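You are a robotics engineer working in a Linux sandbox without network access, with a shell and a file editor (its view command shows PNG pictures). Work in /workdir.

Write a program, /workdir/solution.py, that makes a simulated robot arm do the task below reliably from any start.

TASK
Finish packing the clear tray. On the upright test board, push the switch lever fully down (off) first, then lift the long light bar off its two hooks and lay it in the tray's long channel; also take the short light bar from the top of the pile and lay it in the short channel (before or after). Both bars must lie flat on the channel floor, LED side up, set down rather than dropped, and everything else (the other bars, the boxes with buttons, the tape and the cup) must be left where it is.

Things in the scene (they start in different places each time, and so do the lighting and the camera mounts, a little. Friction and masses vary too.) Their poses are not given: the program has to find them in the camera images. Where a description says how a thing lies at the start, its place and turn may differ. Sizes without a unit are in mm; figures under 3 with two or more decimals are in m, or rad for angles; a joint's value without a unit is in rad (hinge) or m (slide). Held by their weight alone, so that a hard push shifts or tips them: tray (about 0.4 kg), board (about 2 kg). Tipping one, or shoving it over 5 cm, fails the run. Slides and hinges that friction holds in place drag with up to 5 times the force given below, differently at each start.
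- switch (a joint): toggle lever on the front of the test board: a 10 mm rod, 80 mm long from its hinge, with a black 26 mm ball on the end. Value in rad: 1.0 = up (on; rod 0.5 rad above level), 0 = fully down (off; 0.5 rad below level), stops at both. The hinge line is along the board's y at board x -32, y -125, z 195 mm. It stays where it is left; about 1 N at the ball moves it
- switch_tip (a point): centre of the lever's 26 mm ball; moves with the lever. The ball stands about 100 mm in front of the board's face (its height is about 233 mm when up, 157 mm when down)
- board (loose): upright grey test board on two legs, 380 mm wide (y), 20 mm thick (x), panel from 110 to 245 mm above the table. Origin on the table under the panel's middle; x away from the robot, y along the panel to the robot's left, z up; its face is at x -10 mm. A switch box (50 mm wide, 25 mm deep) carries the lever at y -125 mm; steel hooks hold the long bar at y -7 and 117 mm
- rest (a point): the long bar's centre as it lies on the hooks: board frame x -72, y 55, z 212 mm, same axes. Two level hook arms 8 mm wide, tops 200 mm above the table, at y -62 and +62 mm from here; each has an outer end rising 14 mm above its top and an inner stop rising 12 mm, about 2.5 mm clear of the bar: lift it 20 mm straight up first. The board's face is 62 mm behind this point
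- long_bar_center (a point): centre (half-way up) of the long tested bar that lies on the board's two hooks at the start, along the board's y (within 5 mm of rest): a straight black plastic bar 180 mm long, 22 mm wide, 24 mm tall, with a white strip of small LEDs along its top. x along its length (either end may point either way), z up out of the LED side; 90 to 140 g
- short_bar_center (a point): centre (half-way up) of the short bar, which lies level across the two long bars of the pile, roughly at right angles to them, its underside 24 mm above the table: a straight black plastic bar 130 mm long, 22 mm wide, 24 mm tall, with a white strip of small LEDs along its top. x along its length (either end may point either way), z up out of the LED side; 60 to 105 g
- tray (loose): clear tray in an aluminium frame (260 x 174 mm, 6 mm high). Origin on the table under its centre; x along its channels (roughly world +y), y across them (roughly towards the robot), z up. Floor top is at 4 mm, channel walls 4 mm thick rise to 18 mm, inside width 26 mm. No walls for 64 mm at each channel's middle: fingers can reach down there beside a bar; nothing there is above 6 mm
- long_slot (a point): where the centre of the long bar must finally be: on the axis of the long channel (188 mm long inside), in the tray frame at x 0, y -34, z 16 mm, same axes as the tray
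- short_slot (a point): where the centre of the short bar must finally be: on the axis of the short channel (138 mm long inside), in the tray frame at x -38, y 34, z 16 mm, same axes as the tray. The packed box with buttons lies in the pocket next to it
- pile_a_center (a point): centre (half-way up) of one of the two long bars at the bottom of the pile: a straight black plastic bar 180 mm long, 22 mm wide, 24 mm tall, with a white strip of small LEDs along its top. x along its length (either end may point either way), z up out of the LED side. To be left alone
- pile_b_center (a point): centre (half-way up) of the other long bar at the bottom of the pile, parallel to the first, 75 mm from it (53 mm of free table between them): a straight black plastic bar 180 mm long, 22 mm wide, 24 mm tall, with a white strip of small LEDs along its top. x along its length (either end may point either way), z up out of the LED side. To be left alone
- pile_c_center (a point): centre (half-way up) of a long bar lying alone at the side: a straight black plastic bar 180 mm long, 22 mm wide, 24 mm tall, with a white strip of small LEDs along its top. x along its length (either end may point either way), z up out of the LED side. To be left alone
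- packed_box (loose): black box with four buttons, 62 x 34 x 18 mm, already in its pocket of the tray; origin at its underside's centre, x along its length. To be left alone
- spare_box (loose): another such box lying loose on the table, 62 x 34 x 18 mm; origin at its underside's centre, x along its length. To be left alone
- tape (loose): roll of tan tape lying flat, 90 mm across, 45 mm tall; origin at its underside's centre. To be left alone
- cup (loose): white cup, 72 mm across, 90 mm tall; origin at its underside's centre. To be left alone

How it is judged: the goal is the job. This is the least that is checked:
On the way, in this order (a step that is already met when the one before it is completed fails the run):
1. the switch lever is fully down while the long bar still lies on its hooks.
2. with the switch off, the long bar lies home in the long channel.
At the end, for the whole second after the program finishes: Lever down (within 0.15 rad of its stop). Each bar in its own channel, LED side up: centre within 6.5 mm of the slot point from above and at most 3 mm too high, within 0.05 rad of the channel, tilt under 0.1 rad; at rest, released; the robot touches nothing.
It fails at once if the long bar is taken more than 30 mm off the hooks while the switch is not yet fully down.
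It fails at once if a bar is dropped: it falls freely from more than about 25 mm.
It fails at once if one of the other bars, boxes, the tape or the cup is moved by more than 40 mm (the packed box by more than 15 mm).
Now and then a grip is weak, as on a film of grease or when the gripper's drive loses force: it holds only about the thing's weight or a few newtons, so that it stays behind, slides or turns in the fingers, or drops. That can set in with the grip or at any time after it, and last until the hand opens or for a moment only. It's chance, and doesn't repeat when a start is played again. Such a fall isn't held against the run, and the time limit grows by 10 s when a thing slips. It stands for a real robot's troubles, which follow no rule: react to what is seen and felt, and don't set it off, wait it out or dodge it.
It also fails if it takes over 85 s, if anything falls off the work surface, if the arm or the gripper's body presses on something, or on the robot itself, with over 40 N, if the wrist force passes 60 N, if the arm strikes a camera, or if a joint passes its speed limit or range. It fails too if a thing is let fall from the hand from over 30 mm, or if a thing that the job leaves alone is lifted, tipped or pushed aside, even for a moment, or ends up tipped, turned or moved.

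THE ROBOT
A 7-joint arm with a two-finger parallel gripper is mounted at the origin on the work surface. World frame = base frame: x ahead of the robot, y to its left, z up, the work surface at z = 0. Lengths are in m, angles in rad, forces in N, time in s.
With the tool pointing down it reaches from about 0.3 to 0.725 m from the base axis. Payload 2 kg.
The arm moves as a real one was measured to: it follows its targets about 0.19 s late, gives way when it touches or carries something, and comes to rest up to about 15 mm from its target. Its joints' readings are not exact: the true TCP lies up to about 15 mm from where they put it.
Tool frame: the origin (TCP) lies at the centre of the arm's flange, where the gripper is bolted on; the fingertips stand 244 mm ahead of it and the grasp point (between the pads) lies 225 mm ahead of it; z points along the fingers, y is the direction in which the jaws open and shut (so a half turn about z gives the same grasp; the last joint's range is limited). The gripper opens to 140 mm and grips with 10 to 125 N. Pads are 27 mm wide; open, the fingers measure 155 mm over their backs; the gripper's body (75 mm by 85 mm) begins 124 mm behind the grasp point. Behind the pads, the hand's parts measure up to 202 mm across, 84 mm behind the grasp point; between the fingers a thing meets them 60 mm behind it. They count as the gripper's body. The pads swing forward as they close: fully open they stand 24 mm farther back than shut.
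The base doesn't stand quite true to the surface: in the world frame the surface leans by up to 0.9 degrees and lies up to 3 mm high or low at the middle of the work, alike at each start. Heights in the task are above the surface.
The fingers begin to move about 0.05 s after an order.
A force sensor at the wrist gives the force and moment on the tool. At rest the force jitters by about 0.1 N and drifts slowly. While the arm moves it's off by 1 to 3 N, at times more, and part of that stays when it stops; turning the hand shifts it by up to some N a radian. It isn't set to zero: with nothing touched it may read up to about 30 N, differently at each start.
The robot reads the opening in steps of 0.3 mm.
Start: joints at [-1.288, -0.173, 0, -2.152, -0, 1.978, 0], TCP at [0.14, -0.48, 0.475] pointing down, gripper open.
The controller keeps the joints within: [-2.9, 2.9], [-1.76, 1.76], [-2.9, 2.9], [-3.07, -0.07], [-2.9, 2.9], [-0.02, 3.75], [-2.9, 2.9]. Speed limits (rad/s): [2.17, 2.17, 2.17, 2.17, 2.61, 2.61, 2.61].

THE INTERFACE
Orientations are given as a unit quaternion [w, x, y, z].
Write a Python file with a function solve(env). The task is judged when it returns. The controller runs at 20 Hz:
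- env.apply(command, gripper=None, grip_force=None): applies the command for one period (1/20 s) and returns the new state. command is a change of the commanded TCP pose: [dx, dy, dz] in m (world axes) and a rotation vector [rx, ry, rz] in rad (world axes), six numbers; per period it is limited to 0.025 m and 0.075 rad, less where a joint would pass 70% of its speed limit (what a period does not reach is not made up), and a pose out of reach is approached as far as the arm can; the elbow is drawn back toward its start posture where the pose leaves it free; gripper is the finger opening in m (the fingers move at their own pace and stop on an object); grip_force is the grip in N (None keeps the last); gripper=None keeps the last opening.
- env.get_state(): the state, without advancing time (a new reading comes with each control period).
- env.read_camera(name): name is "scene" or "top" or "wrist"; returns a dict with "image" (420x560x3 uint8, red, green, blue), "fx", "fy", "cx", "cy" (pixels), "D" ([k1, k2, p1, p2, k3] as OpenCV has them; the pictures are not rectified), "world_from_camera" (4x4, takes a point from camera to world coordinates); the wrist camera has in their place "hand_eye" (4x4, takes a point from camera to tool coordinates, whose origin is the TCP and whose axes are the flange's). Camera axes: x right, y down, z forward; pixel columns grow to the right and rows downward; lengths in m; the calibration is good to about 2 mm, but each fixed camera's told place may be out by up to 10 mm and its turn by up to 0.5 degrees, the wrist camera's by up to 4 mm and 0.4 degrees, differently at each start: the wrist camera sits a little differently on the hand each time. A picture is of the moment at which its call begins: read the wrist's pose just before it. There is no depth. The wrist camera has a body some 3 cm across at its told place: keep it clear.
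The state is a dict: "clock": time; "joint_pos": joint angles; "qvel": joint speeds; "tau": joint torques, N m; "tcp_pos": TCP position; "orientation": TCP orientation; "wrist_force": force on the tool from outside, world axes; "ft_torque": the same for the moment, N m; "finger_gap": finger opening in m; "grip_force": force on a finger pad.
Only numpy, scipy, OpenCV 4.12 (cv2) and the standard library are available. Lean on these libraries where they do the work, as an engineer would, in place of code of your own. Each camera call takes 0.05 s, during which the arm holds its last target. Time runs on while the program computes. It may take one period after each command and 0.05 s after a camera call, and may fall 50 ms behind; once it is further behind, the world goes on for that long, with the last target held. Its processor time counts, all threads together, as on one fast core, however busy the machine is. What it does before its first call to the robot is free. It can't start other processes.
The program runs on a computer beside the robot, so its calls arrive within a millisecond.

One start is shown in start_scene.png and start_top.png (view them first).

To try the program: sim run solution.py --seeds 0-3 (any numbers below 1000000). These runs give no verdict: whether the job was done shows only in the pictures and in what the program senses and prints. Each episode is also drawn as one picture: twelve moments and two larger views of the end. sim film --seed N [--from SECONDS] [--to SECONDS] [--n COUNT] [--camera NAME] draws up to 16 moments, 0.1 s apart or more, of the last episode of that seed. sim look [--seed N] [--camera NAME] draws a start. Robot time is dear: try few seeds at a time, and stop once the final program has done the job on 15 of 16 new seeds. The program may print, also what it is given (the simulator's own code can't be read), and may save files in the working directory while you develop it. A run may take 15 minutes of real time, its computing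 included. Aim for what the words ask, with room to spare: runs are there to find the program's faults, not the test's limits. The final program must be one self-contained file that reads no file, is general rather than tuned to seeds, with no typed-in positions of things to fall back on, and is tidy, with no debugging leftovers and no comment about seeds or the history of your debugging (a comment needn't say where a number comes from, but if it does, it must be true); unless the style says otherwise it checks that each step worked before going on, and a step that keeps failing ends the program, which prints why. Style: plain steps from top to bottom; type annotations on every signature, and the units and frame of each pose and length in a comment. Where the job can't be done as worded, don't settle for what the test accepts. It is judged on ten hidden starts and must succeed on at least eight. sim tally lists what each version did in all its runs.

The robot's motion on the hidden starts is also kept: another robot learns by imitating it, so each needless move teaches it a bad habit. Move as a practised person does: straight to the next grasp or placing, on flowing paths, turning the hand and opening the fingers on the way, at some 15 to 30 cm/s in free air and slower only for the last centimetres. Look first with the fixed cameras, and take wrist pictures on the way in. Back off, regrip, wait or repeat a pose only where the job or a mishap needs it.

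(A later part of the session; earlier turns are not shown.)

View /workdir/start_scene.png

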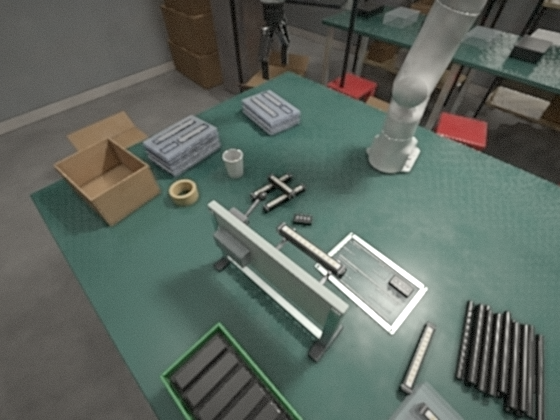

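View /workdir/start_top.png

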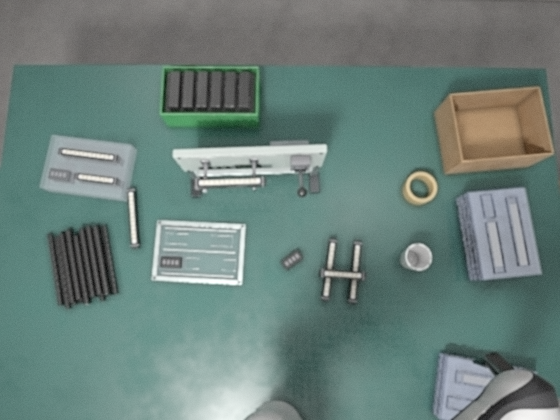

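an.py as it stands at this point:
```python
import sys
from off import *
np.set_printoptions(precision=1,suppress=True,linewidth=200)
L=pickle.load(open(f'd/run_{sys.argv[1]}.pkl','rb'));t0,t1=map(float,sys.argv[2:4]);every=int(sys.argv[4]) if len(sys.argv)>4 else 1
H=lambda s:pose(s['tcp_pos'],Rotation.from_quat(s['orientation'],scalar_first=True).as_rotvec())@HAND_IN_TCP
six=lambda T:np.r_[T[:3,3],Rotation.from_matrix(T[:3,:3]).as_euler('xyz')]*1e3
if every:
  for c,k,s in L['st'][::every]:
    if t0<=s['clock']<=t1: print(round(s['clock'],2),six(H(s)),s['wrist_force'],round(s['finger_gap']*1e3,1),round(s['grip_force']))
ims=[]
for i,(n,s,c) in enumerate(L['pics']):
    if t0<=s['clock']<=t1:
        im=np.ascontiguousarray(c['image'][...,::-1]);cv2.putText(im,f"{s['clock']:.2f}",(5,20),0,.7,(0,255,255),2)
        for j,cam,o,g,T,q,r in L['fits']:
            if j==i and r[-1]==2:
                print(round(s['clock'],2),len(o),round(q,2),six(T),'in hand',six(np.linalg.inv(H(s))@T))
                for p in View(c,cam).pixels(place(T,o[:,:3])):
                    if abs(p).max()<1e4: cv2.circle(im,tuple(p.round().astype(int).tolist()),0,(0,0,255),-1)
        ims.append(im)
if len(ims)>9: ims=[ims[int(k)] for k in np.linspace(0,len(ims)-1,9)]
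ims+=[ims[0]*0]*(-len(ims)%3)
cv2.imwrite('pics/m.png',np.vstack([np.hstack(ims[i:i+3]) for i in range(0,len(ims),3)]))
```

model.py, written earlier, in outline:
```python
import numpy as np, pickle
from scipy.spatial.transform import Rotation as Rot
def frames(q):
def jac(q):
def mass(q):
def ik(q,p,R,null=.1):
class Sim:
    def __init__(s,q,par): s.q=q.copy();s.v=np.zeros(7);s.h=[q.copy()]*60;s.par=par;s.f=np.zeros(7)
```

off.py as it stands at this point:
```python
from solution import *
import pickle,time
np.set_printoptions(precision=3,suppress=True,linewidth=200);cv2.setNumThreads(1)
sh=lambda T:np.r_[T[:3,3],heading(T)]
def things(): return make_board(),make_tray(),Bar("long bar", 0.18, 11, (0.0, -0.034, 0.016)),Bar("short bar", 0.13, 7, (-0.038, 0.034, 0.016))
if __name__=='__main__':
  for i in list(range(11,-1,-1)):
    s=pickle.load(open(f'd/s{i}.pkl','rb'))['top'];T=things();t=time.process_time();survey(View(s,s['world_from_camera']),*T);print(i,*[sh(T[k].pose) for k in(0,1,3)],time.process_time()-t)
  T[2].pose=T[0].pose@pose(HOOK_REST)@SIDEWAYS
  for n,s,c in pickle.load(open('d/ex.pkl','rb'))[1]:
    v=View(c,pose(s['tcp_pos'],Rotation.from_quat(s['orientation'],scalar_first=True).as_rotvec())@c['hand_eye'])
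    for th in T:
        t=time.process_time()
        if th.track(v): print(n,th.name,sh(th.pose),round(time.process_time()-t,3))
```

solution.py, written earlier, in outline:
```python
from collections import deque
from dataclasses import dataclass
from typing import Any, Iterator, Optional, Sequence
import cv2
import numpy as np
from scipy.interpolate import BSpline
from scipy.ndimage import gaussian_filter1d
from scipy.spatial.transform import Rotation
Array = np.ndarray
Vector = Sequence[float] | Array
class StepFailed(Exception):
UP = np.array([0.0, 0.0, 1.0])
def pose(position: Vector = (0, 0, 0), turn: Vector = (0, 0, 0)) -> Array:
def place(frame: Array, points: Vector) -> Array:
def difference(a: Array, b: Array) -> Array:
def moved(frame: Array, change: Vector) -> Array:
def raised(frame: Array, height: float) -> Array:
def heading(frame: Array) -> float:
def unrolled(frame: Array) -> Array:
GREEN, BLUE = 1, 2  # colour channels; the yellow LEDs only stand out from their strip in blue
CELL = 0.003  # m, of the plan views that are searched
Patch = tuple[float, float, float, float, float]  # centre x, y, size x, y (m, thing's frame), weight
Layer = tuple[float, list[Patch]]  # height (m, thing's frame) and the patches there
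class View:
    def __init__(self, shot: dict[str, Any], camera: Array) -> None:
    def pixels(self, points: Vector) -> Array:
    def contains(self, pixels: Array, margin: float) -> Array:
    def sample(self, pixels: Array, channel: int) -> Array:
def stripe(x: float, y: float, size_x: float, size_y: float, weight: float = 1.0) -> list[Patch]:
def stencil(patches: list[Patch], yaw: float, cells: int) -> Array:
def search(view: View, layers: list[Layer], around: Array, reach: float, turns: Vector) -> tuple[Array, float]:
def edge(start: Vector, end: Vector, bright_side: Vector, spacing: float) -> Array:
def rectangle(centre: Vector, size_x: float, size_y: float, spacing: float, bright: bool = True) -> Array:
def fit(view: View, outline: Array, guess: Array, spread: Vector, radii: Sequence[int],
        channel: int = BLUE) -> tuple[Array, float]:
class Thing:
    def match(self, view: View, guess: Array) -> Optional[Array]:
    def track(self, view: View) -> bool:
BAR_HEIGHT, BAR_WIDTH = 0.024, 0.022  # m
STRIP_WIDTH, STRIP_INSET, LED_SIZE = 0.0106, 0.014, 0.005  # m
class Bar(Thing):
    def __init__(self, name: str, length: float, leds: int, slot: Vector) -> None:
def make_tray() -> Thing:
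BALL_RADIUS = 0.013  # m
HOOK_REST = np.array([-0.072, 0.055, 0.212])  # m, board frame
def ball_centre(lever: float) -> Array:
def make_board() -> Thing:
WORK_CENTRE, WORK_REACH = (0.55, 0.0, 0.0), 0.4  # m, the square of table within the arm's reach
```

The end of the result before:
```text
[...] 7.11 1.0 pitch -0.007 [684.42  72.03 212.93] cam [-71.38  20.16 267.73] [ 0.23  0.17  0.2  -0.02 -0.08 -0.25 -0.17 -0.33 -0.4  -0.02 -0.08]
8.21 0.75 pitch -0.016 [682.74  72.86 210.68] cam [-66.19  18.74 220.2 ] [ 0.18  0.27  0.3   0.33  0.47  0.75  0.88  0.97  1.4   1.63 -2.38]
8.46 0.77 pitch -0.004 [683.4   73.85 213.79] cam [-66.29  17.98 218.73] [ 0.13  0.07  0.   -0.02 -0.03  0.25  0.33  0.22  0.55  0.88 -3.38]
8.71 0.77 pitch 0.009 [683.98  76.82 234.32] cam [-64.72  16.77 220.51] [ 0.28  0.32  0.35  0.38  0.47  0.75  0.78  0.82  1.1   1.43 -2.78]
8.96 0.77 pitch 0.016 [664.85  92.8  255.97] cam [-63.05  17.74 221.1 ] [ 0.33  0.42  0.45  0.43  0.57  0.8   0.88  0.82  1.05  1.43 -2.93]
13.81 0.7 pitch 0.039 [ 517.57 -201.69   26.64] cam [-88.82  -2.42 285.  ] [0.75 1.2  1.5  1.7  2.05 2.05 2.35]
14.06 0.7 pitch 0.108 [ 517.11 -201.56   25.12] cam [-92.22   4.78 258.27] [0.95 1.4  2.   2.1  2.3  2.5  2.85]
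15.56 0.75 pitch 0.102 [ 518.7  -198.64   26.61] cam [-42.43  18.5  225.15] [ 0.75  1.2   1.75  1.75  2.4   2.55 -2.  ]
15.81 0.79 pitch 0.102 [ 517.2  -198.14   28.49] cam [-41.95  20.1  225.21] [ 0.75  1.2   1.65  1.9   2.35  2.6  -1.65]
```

```bash
cd /workdir; python3 an.py 5b344a 13.4 16 0 >/dev/null; cat > id4.py <<'E'
from model import *
from scipy.optimize import least_squares
from multiprocessing import Pool
np.set_printoptions(precision=3,suppress=True,linewidth=220)
logs=[pickle.load(open('d/ex.pkl','rb'))[0]]
for h in('a00f04','5b344a'):
    L=pickle.load(open(f'd/run_{h}.pkl','rb'));s=L['pics'][0][1];p=s['tcp_pos'].copy();R=Rot.from_quat(s['orientation'],scalar_first=True);o=[]
    for c,k,s in L['st']: p=p+c[:3];R=Rot.from_rotvec(c[3:])*R;o.append((p,R.as_quat(),s))
    logs.append(o)
def run(lp):
  r=[]
  for log in logs:
    par=np.exp(lp);S=Sim(log[0][2]['joint_pos'],par);t=log[0][2]['clock']-.05;q=Q0
    for k,(p,o,s) in enumerate(log):
        if s['clock']-t>.075: S.step(q)
        q=ik(q,p,Rot.from_quat(o).as_matrix(),par[11])
        t=s['clock'];dq=S.step(q)-s['joint_pos'];J,E=jac(S.q);e=J@dq;e[:3]+=np.cross(e[3:],E[:3,2]*.244);r.append(np.r_[e*[1,1,1,.2,.2,.2],dq*.05])
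  return np.r_[np.ravel(r)*1e3,(lp-x0)*2]
x0=np.log(np.r_[.6,1,.6,1.1,.8,.7,.3,.5,.5,.08,.1,.035,KQ*1.5,DQ*1.5])
P=Pool(4)
def J(x):
    o=P.map(run,[x]+[x+h*.02 for h in np.eye(len(x))]);return ((np.array(o[1:])-o[0])/.02).T
x=np.log(np.load('d/par.npy'));print(run(x)[:-26].reshape(-1,13).std(0))
r=least_squares(run,x,jac=J,max_nfev=25,loss='soft_l1');p=np.exp(r.x);print(p[:7],p[7:12],p[12:19],p[19:],r.fun[:-26].reshape(-1,13).std(0),sep='\n');np.save('d/par2.npy',p)
E
time OMP_NUM_THREADS=1 python3 id4.py
```

View /workdir/pics/m.png

```text
[4.695 2.488 1.983 0.815 0.559 1.179 0.529 0.747 0.436 0.858 0.288 0.286 0.351]
[1.382 0.779 0.254 1.621 1.23  0.852 0.798]
[0.598 1.15  0.072 0.117 0.039]
[42.507 27.401 51.255 53.173 53.961 31.202 30.889]
[ 3.459  7.242  9.394 11.255  5.273  2.975  3.319]
[4.365 2.182 1.743 0.532 0.559 0.987 0.45  0.698 0.385 0.831 0.176 0.291 0.295]

real	2m17.866s
user	6m27.682s
sys	0m0.202s
```

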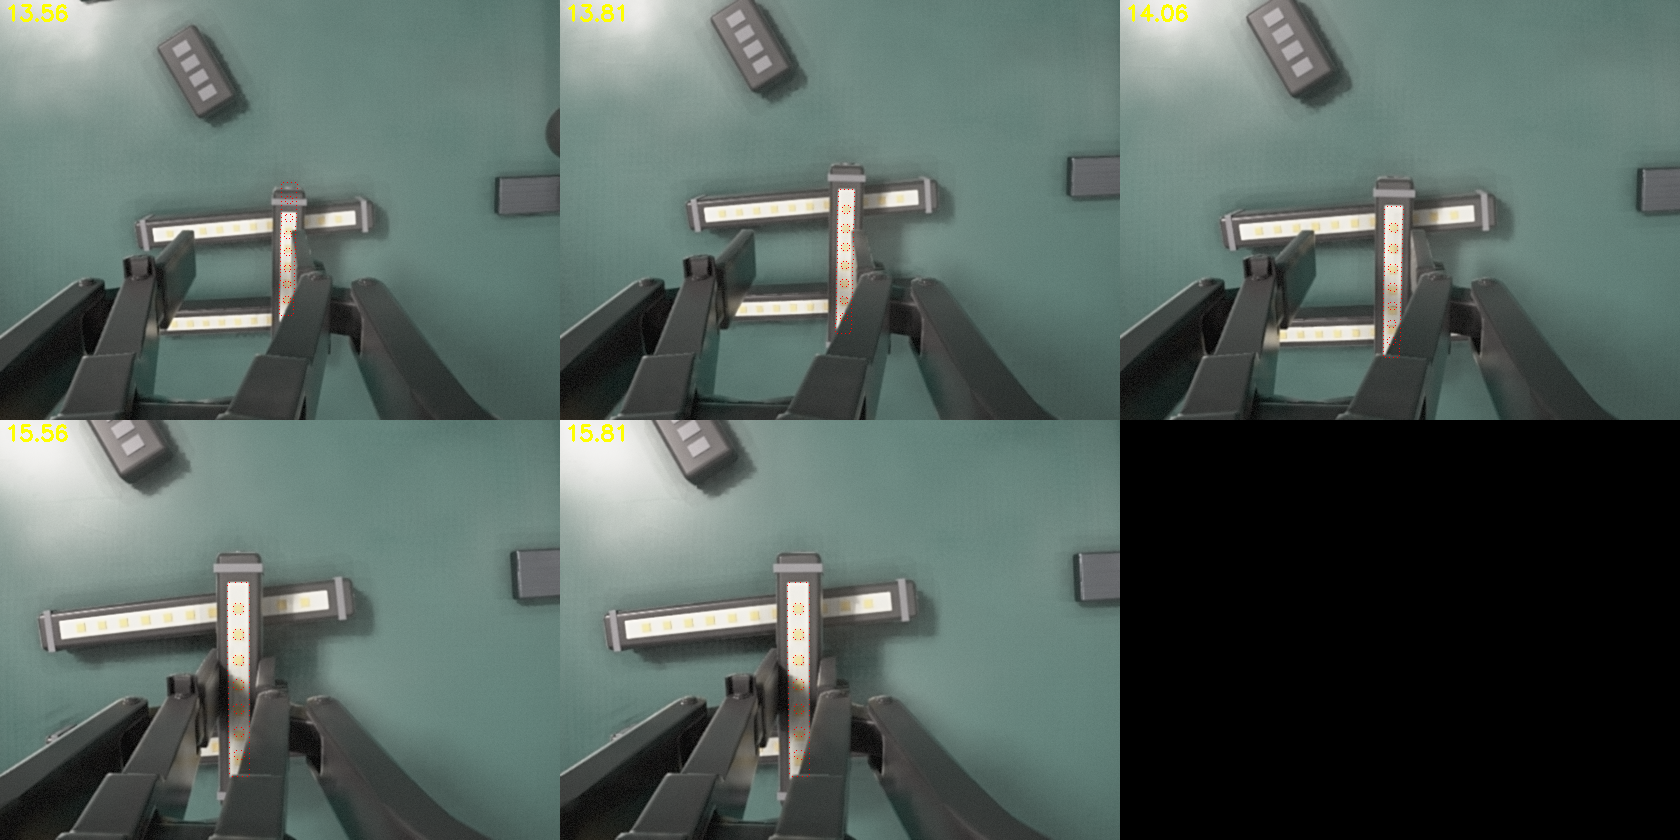

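```bash
cd /workdir; sed '/^P=Pool/,$d' id4.py > id5.py; cat >> id5.py <<'E'
r=run(np.log(np.load('d/par2.npy')))[:-26].reshape(-1,13);al=sum(logs,[])
np.set_printoptions(precision=1)
for k in range(0,len(r),14): print(round(al[k][2]['clock'],1),r[k,:6],(al[k][0]-al[k][2]['tcp_pos'])*1e3)
E
OMP_NUM_THREADS=1 python3 id5.py | tail -52
cat > msk.py <<'E'
from off import *
ex=pickle.load(open('d/ex.pkl','rb'))[1];s0=pickle.load(open('d/s0.pkl','rb'));c=s0['wrist']
tool,_=fit(View(c,c['hand_eye']),open_pads(),pose(),[.003]*3+[1e-5]*3,(14,7,3,3),GREEN);cam=TCP_IN_HAND@np.linalg.inv(tool)@c['hand_eye']
out=[]
for n,s,c in [e for e in ex if e[0] in('tray50','tray140','switch')]+[('o',s0['state'],s0['wrist'])]:
    v=View(c,cam);Y,Z=np.meshgrid(np.arange(.08,-.08,-.0002),np.arange(-.005,.15,.0002))
    im=cv2.remap(c['image'][...,::-1].copy(),v.pixels(np.dstack([0*Y-.0175,Y,Z])*[1,-1,1]).astype(np.float32),None,cv2.INTER_CUBIC);im=cv2.convertScaleAbs(im,alpha=1.5)
    for k in range(0,800,50): cv2.line(im,(k,0),(k,800),(0,255,255) if k==400 else (200,100,0),1);cv2.line(im,(0,k+25),(800,k+25),(200,100,0),1);cv2.putText(im,str(k//5),(0,k+25),0,.5,(0,0,255))
    out.append(im);print(n,s['finger_gap'])
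cv2.imwrite('pics/m.png',np.vstack([np.hstack(out[:2]),np.hstack(out[2:])]))
E
python3 msk.py
```

View /workdir/pics/m.png

```text
0.7 [-1.2 -0.4  0.9 -0.3 -0.1 -0.4] [28.3 33.   8.6]
1.4 [-1.5  0.7  2.1  0.  -0.3  0.4] [31.4 36.2  4.7]
2.1 [-1.5  0.4  1.5 -1.3  0.2 -0.3] [48.8 23.8  3.6]
3.0 [-0.1  1.1  0.8 -2.5  0.2 -1. ] [42.4 14.3 -1.9]
3.7 [-2.4 -1.4  2.2 -0.8  0.4 -0.6] [-14.8   3.9 -15.6]
4.4 [-0.2 -1.7  1.   0.1 -0.4 -1.3] [ -4.3   0.8 -17.2]
5.1 [ 2.2  0.4  0.4  0.6 -0.6 -1.1] [ 1.9  1.3 -4.4]
5.8 [ 2.9  0.8 -4.9  0.7 -0.9 -1.1] [  1.1   1.3 -10.6]
6.5 [-4.1 -0.9  4.3 -0.3 -1.  -1.2] [-0.4 17.7 32.2]
7.3 [-1.   2.1  1.8  0.   0.2  0.4] [ 14.9  15.9 -11.3]
8.1 [-0.3  0.6  1.6  0.5  0.1  0.4] [-9.5 -0.5  4.4]
8.8 [-1.7  0.1  0.5  0.5  0.3  0.4] [-2.8  1.3 10.4]
9.7 [-9.9  1.3  3.3  0.1 -0.3  1. ] [-77.7   5.  -15.9]
10.6 [-7.8  1.6  2.5  0.1 -0.3 -1.7] [ -9.7   5.5 -23.2]
11.4 [-9.4  1.7  1.3 -0.4 -0.6 -0.2] [-12.4   4.6 -12.9]
12.2 [-9.9  1.6 -1.2 -0.3 -0.  -0.4] [-12.1   3.7  -1.7]
12.8 [-15.1  -0.5   0.8  -0.5  -0.8   2.6] [-20.7 -28.7  12. ]
13.6 [-12.5   3.1   2.   -0.7  -0.3   3. ] [-28.3 -41.4   3.6]
14.4 [-12.8   4.4  -0.6   0.6  -0.1   0.3] [ -6.1  -4.1 -33.9]
15.2 [-10.4   2.4  -0.1   0.1   0.1   0.5] [-13.2   2.2  -0.4]
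16.0 [-11.1   3.4   4.   -0.4  -1.3   0.1] [-20.2  38.1  15.4]
16.9 [-9.8  0.1  3.3  0.3 -1.7 -4.2] [-24.   50.3   2.6]
17.8 [-8.9  0.8  2.  -0.4 -0.8  2.1] [-10.2   4.9 -13. ]
18.6 [-9.3  1.1  1.9 -0.  -0.5  0.9] [-10.1   3.4   4.4]
19.4 [-9.4  1.3  1.4  0.1 -0.6 -0.2] [-12.2   2.4 -13.8]
20.1 [-10.1   1.    1.6   0.2  -1.   -0.6] [-15.6   2.3  41.1]
0.8 [-1.4 -0.1  1.2 -0.3 -0.1 -0.4] [32.6 38.  10.8]
1.5 [-1.4  0.9  2.  -0.1 -0.1  0.6] [33.6 33.6  6.8]
2.2 [-1.   0.7  1.7 -1.4  0.1 -0.3] [49.7 23.1  5.2]
3.0 [ 0.5  0.6  1.1 -1.9  0.2 -0.4] [ 36.5 -10.2  -3.9]
3.8 [-0.3 -1.   2.  -0.8  0.3 -1.1] [-15.4   0.8 -12.1]
4.5 [-0.8 -5.  -2.  -0.9  1.5 -1.3] [  2.3  -3.1 -14.9]
5.2 [ 0.7 -6.  -6.  -1.   1.4 -1.2] [  2.6  -3.4 -10.6]
5.9 [ 0.9 -1.2  2.1 -0.2 -0.6 -1.1] [-0.5  3.5 56.5]
6.6 [ 1.4  3.2  2.1 -0.2 -0.1  0.4] [23.2 48.   0.1]
7.5 [1.7 1.4 0.8 0.8 0.5 1. ] [ -7.2   6.2 -11. ]
8.2 [-0.6  0.7  0.9  0.8  0.4  0.8] [-3.8  2.1 -0.4]
9.1 [-6.3  3.1  3.5 -0.1  0.1  0.7] [-67.8  24.6   2.2]
9.9 [-5.   4.7  5.5 -0.1 -0.4  1.6] [ -0.3  -0.5 -53.4]
10.8 [-6.2  4.8  1.8 -0.3 -0.5 -0.4] [ -9.5   6.  -11. ]
11.5 [-6.5  4.9 -0.4 -0.3 -0.  -0.5] [-8.   7.3 -3.1]
12.2 [-10.5   2.8   2.2  -0.3  -1.2  -0.7] [-15.6  -5.1  32.3]
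12.9 [-8.9  5.8  2.9  0.1 -0.6  1.4] [-19.7 -39.1   8.1]
13.8 [-10.6   7.3   0.6   1.    0.5  -0.3] [  0.2   7.5 -25.6]
14.6 [-9.8  5.7 -0.2  0.7 -0.3 -0.3] [-2.3  3.6 -0.6]
15.3 [-8.8  5.6  0.8 -0.2 -0.2 -0.2] [-6.   3.7  1.7]
16.1 [-10.1   7.1   4.3  -0.3  -0.8   0. ] [-19.   25.   26.9]
17.0 [-9.5  2.7  2.8 -0.2 -0.2 -2.4] [-31.7  51.8  -0.3]
17.8 [-5.7  3.7  2.7 -0.5 -0.9  1.7] [ -3.8   7.2 -22.4]
18.7 [-7.8  3.6  1.3 -0.2 -0.2 -0.2] [-7.7  5.3  1.9]
19.4 [-5.4  4.5  2.3  0.  -0.8 -0.9] [-8.1  5.3 -3. ]
20.2 [-6.5  4.1  1.9  0.1 -0.4 -1.2] [-10.7   4.9  38.9]
tray140 0.054984
tray50 0.022119999999999997
switch 0.0
o 0.139988
```

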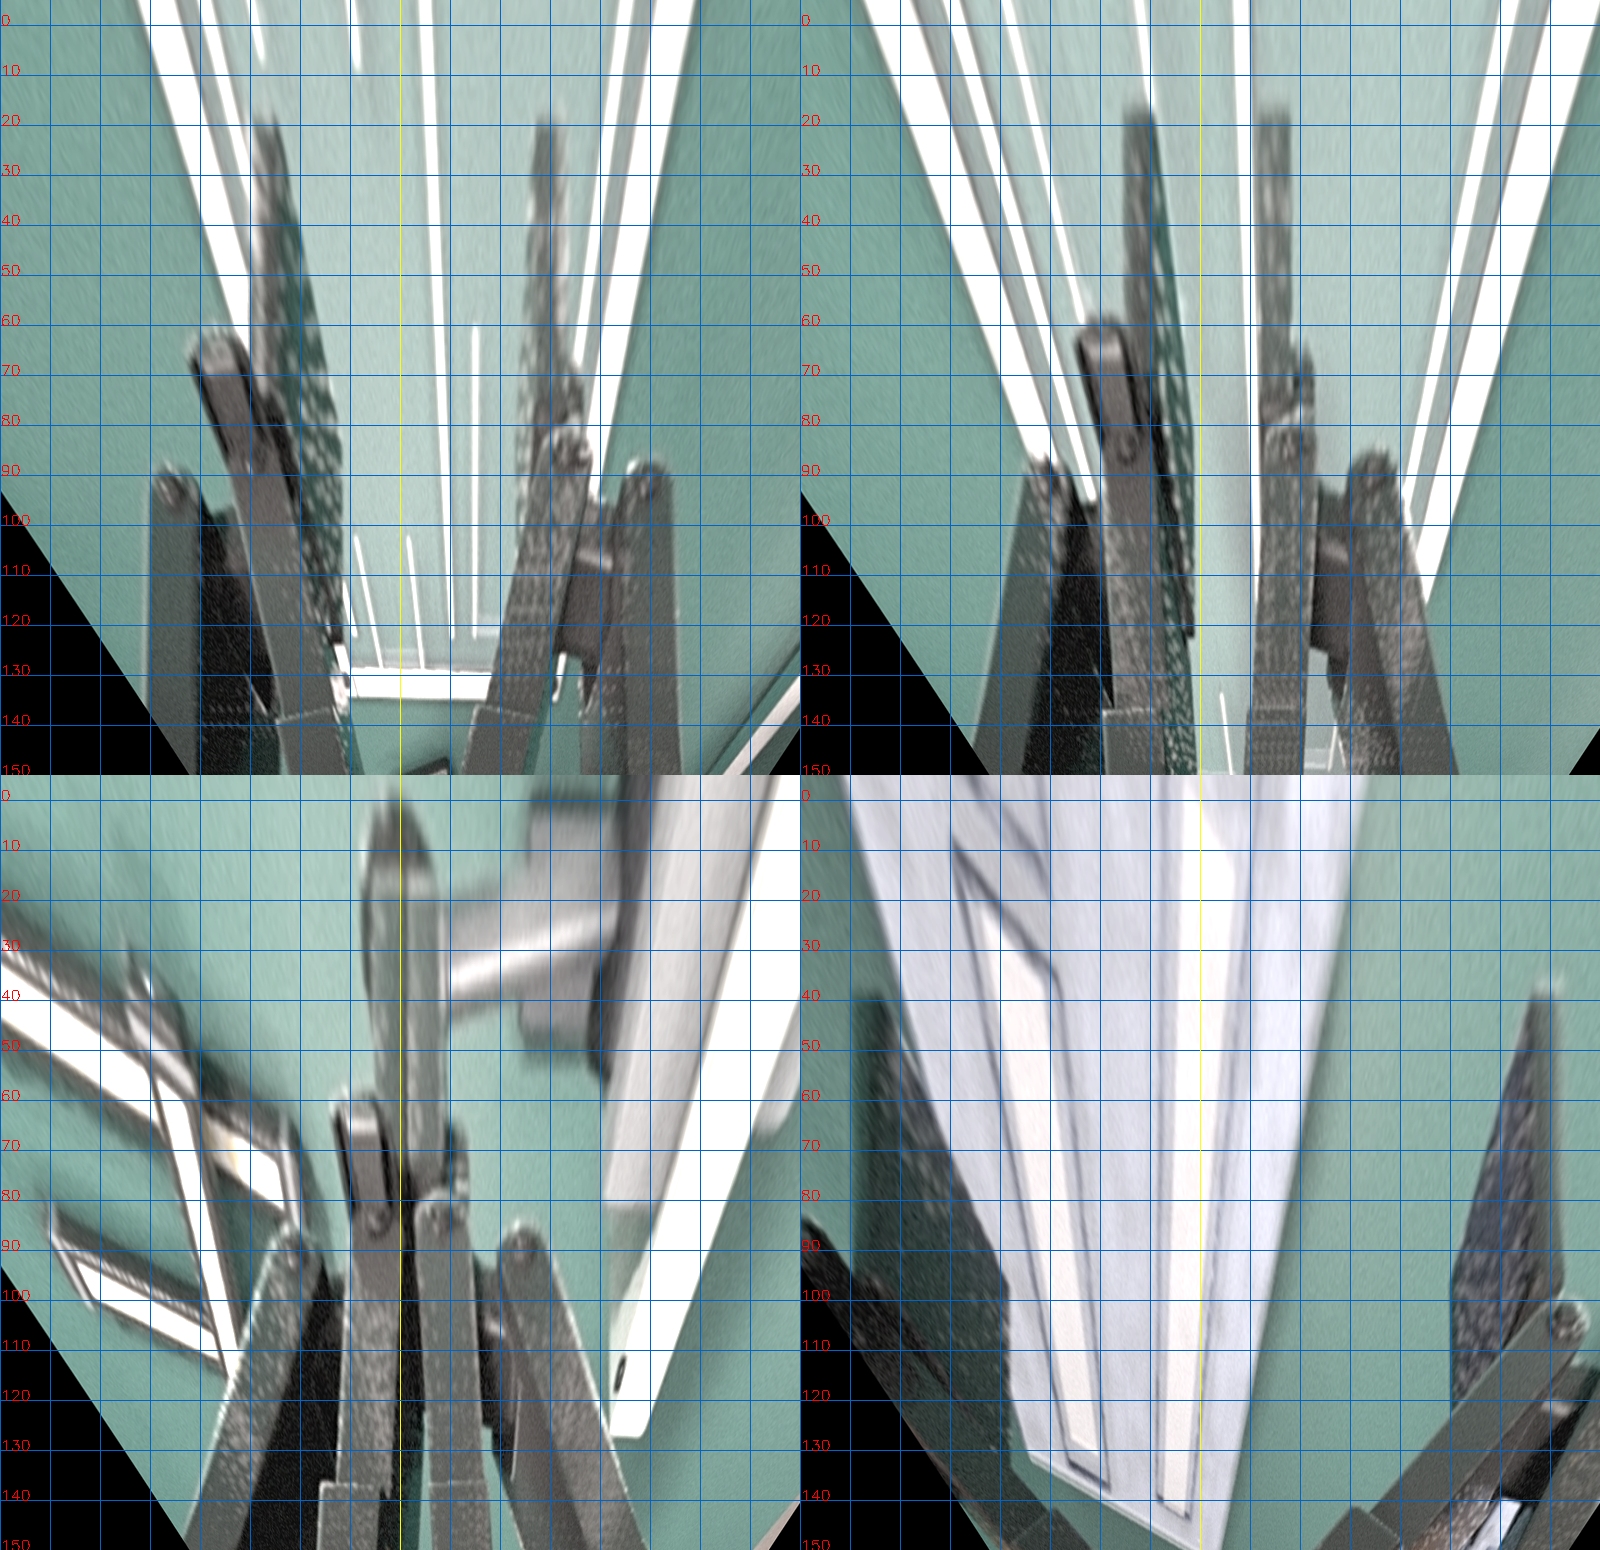

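```bash
cd /workdir; cat > tune2.py <<'E'
import sys,numpy as np, model
from scipy.spatial.transform import Rotation as Rot
from scipy.ndimage import gaussian_filter1d
from scipy.interpolate import BSpline
from solution import pose,difference,moved,UP,TCP_IN_HAND,HAND_IN_TCP,above,raised
np.set_printoptions(precision=2,suppress=True,linewidth=200)
def rv(M): return Rot.from_matrix(M).as_rotvec()
def trial(a):
    P,seed=a;r=np.random.default_rng(seed);par=np.load('d/par.npy' if seed%2 else 'd/par2.npy');par[:7]*=r.uniform(.8,1.2,7)
    q=model.ik(model.ik(np.array([.05,.25,0,-1.7,0,1.95,1.6]),np.array([.63,-.05,.42]),(pose(turn=-1.57*UP)@TCP_IN_HAND)[:3,:3],0),np.array([.63,-.05,.42]),(pose(turn=-1.57*UP)@TCP_IN_HAND)[:3,:3],0)
    S=model.Sim(q,par);hand=lambda:model.frames(S.q)[1]@HAND_IN_TCP
    aim=hand();past=[aim]*8;I=np.zeros(6);out=[];pe=np.zeros(6)
    for p,h,ze in(((.66,.1,.207),.075,.017),((.51,.2,.011),.08,.014),((.48,-.2,.031),.075,.017),((.43,.16,.011),.08,.014)):
        g=pose(np.array(p)+[*r.uniform(-.04,.04,2),0],UP*(-1.57+r.uniform(-.2,.2)));top=max(aim[2,3]+.05,g[2,3]+h)
        pts=np.array([aim[:3,3],above(aim,aim[2,3]+.015),above(aim,top),above(g,top),above(g,g[2,3]+.03),g[:3,3]])
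        path=BSpline(np.pad(np.linspace(0,1,5),2,mode='edge'),pts,2)(np.linspace(0,1,200));arc=np.r_[0,np.cumsum(np.linalg.norm(np.diff(path,axis=0),axis=1)+1e-7)]
        sh=np.interp(arc/arc[-1],(.1,.7),(0,1));route=np.c_[path-path[0],np.outer(sh**2*(3-2*sh),difference(g,aim)[3:])]
        bend=np.linalg.norm(np.gradient(np.gradient(path,arc,axis=0),arc,axis=0),axis=1)
        lim=np.minimum(np.sqrt(P['al']/(bend+1e-6)),P['ve']+P['sl']*(arc[-1]-arc-P['z0']).clip(0)).clip(max=.3);lim[0]=.03
        v=np.sqrt((lim**2+2*P['a']*abs(arc-arc[:,None])).min(1));T=np.r_[0,np.cumsum(2*np.diff(arc)/(v[1:]+v[:-1]))]
        ts=np.arange(-.1,T[-1]+.15,.05);R=np.array([np.interp(ts,T,c) for c in route.T]).T;R=gaussian_filter1d(R,P['sg']/.05,axis=0,mode='nearest');left=arc[-1]-np.interp(ts,T,arc)
        start=aim;d=np.r_[r.normal(size=3)*[.004,.005,.002],0,0,r.normal()*.01];sft=np.zeros(6);E=[];n=0;G=moved(g,d)
        for k in range(len(ts)+6):
            kk=min(k,len(ts)-1);want=d*(0 if left[kk]>.16 else .7 if left[kk]>.08 else 1);sft+=.3*(want-sft)
            new=moved(moved(start,R[kk]),sft);sp=np.linalg.norm(new[:3,3]-aim[:3,3])/.05;aim=new;H=hand()
            l=P['lag']/.05;i=int(l);e=difference(past[-1-i],H)*(1-l+i)+difference(past[-2-i],H)*(l-i)
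            w=1/(1+(sp/P['vg'])**2);c=np.array([P['cl']]*3+[P['cl']*4]*3)
            I+=w*np.array([P['ki']]*3+[P['kir']]*3)*.05*e.clip(-c,c)
            cmd=moved(aim,I+np.array([P['kp']]*3+[P['kpr']]*3)*e+P['kd']*(e-pe)/.05)@TCP_IN_HAND;pe=e
            q=model.ik(q,cmd[:3,3],cmd[:3,:3],.038);S.step(q);past.append(aim);n+=1
            if left[kk]<.2 and left[kk]>.015 and k%5==0: S.step(q);past.append(aim);n+=1
            E.append(difference(hand(),G))
        E=np.array(E);m=np.where(E[:,2]>ze)[0][-1];m=min(m,len(E)-2)
        out.append(np.r_[E[m+1]*1e3,E[-4]*1e3,n*.05])
    return out
P0=dict(al=.7,a=.7,ve=.03,sl=3,z0=.02,sg=.03,lag=.19,vg=10,cl=.003,ki=3.5,kir=3.5,kp=.45,kpr=.45,kd=1e-4)
def cost(o):
    s=np.sqrt((o**2).mean(0));return (s[0]/.5)**2+(s[1]/1.2)**2+(s[5]/5)**2+(s[4]/15)**2+(s[6]/1.)**2+(s[8]/1.5)**2+s[12]*3,s
if __name__=='__main__':
    from multiprocessing import Pool
    pool=Pool(4);N=8;r=np.random.default_rng(0)
    def ev(Ps,s0=0):
        o=pool.map(trial,[(P,s0+s) for P in Ps for s in range(N)]);return [cost(np.concatenate(o[i*N:i*N+N])) for i in range(len(Ps))]
    print(ev([P0]));P0.update(sg=.08,vg=.2,kd=.02);K=list(P0);mu=np.log([P0[k] for k in K]);sg=np.array([.08 if k=='lag' else .4 for k in K])
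    for it in range(14):
        X=mu+sg*r.normal(size=(24,len(K)));c=ev([dict(zip(K,np.exp(x))) for x in X],it*N);o=np.argsort([x[0] for x in c])[:6]
        mu=X[o].mean(0);sg=.7*sg+.3*X[o].std(0)*1.1;print(it,c[o[0]][0].round(1),c[o[0]][1],flush=True)
    P=dict(zip(K,np.exp(mu).round(4).tolist()));print(P,ev([P],500))
E
time OMP_NUM_THREADS=1 python3 tune2.py
```

```text
[(np.float64(17.442415944027687), array([ 1.02,  0.66, 15.02,  2.41,  4.92,  3.31,  0.88,  0.38,  0.9 ,  1.18,  1.9 ,  1.2 ,  3.78]))]
0 14.3 [ 0.36  0.59 14.92  1.72  1.76  2.25  0.57  0.57  0.61  1.7   0.89  1.53  4.27]
1 13.6 [ 0.24  0.29 15.06  0.75  0.34  1.54  0.51  0.89  0.52  1.71  0.64  1.83  4.28]
2 13.8 [ 0.49  0.39 14.91  1.08  0.74  1.62  0.5   0.41  0.9   1.03  1.05  0.67  4.01]
3 13.7 [ 0.74  0.44 14.78  1.09  4.27  1.81  0.52  0.31  0.36  0.8   1.51  0.84  3.61]
4 13.3 [ 0.62  0.82 14.96  1.37  5.36  2.    0.29  0.35  0.48  0.82  1.08  0.91  3.61]
5 12.7 [ 0.41  0.57 14.83  1.43  1.32  1.37  0.43  0.44  0.92  0.78  1.56  0.81  3.72]
6 12.9 [ 0.37  0.53 14.83  0.6   2.86  1.86  0.21  0.41  0.77  1.06  0.79  1.18  3.89]
7 12.8 [ 0.31  0.39 14.94  0.59  0.54  0.79  0.43  0.47  0.51  1.12  0.71  0.78  3.99]
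8 12.9 [ 0.25  0.52 14.81  0.65  1.47  0.93  0.61  0.45  0.58  1.16  1.    0.9   3.95]
9 12.9 [ 0.61  0.51 14.39  1.29  1.12  2.17  0.56  0.4   0.55  0.93  1.45  0.91  3.52]
10 12.3 [ 0.35  0.5  14.78  0.7   2.62  2.66  0.42  0.32  0.62  0.54  1.51  1.3   3.66]
11 12.0 [ 0.24  0.32 14.81  0.52  1.54  0.82  0.37  0.31  0.48  0.79  1.1   0.6   3.82]
12 12.4 [ 0.32  0.71 14.82  1.06  1.54  1.98  0.47  0.45  0.48  0.83  1.06  1.49  3.71]
13 12.2 [ 0.33  0.75 14.91  0.67  1.83  1.07  0.28  0.53  0.44  0.77  1.11  0.97  3.71]
{'al': 1.3381, 'a': 1.5481, 've': 0.0334, 'sl': 3.741, 'z0': 0.0323, 'sg': 0.0729, 'lag': 0.1945, 'vg': 0.3134, 'cl': 0.0014, 'ki': 2.2817, 'kir': 6.2513, 'kp': 0.6599, 'kpr': 0.9481, 'kd': 0.0183} [(np.float64(12.145677177770084), array([ 0.35,  0.47, 14.7 ,  0.44,  1.34,  1.27,  0.4 ,  0.3 ,  0.43,  0.72,  1.08,  1.22,  3.73]))]

real	5m11.030s
user	19m53.072s
sys	0m0.406s
```

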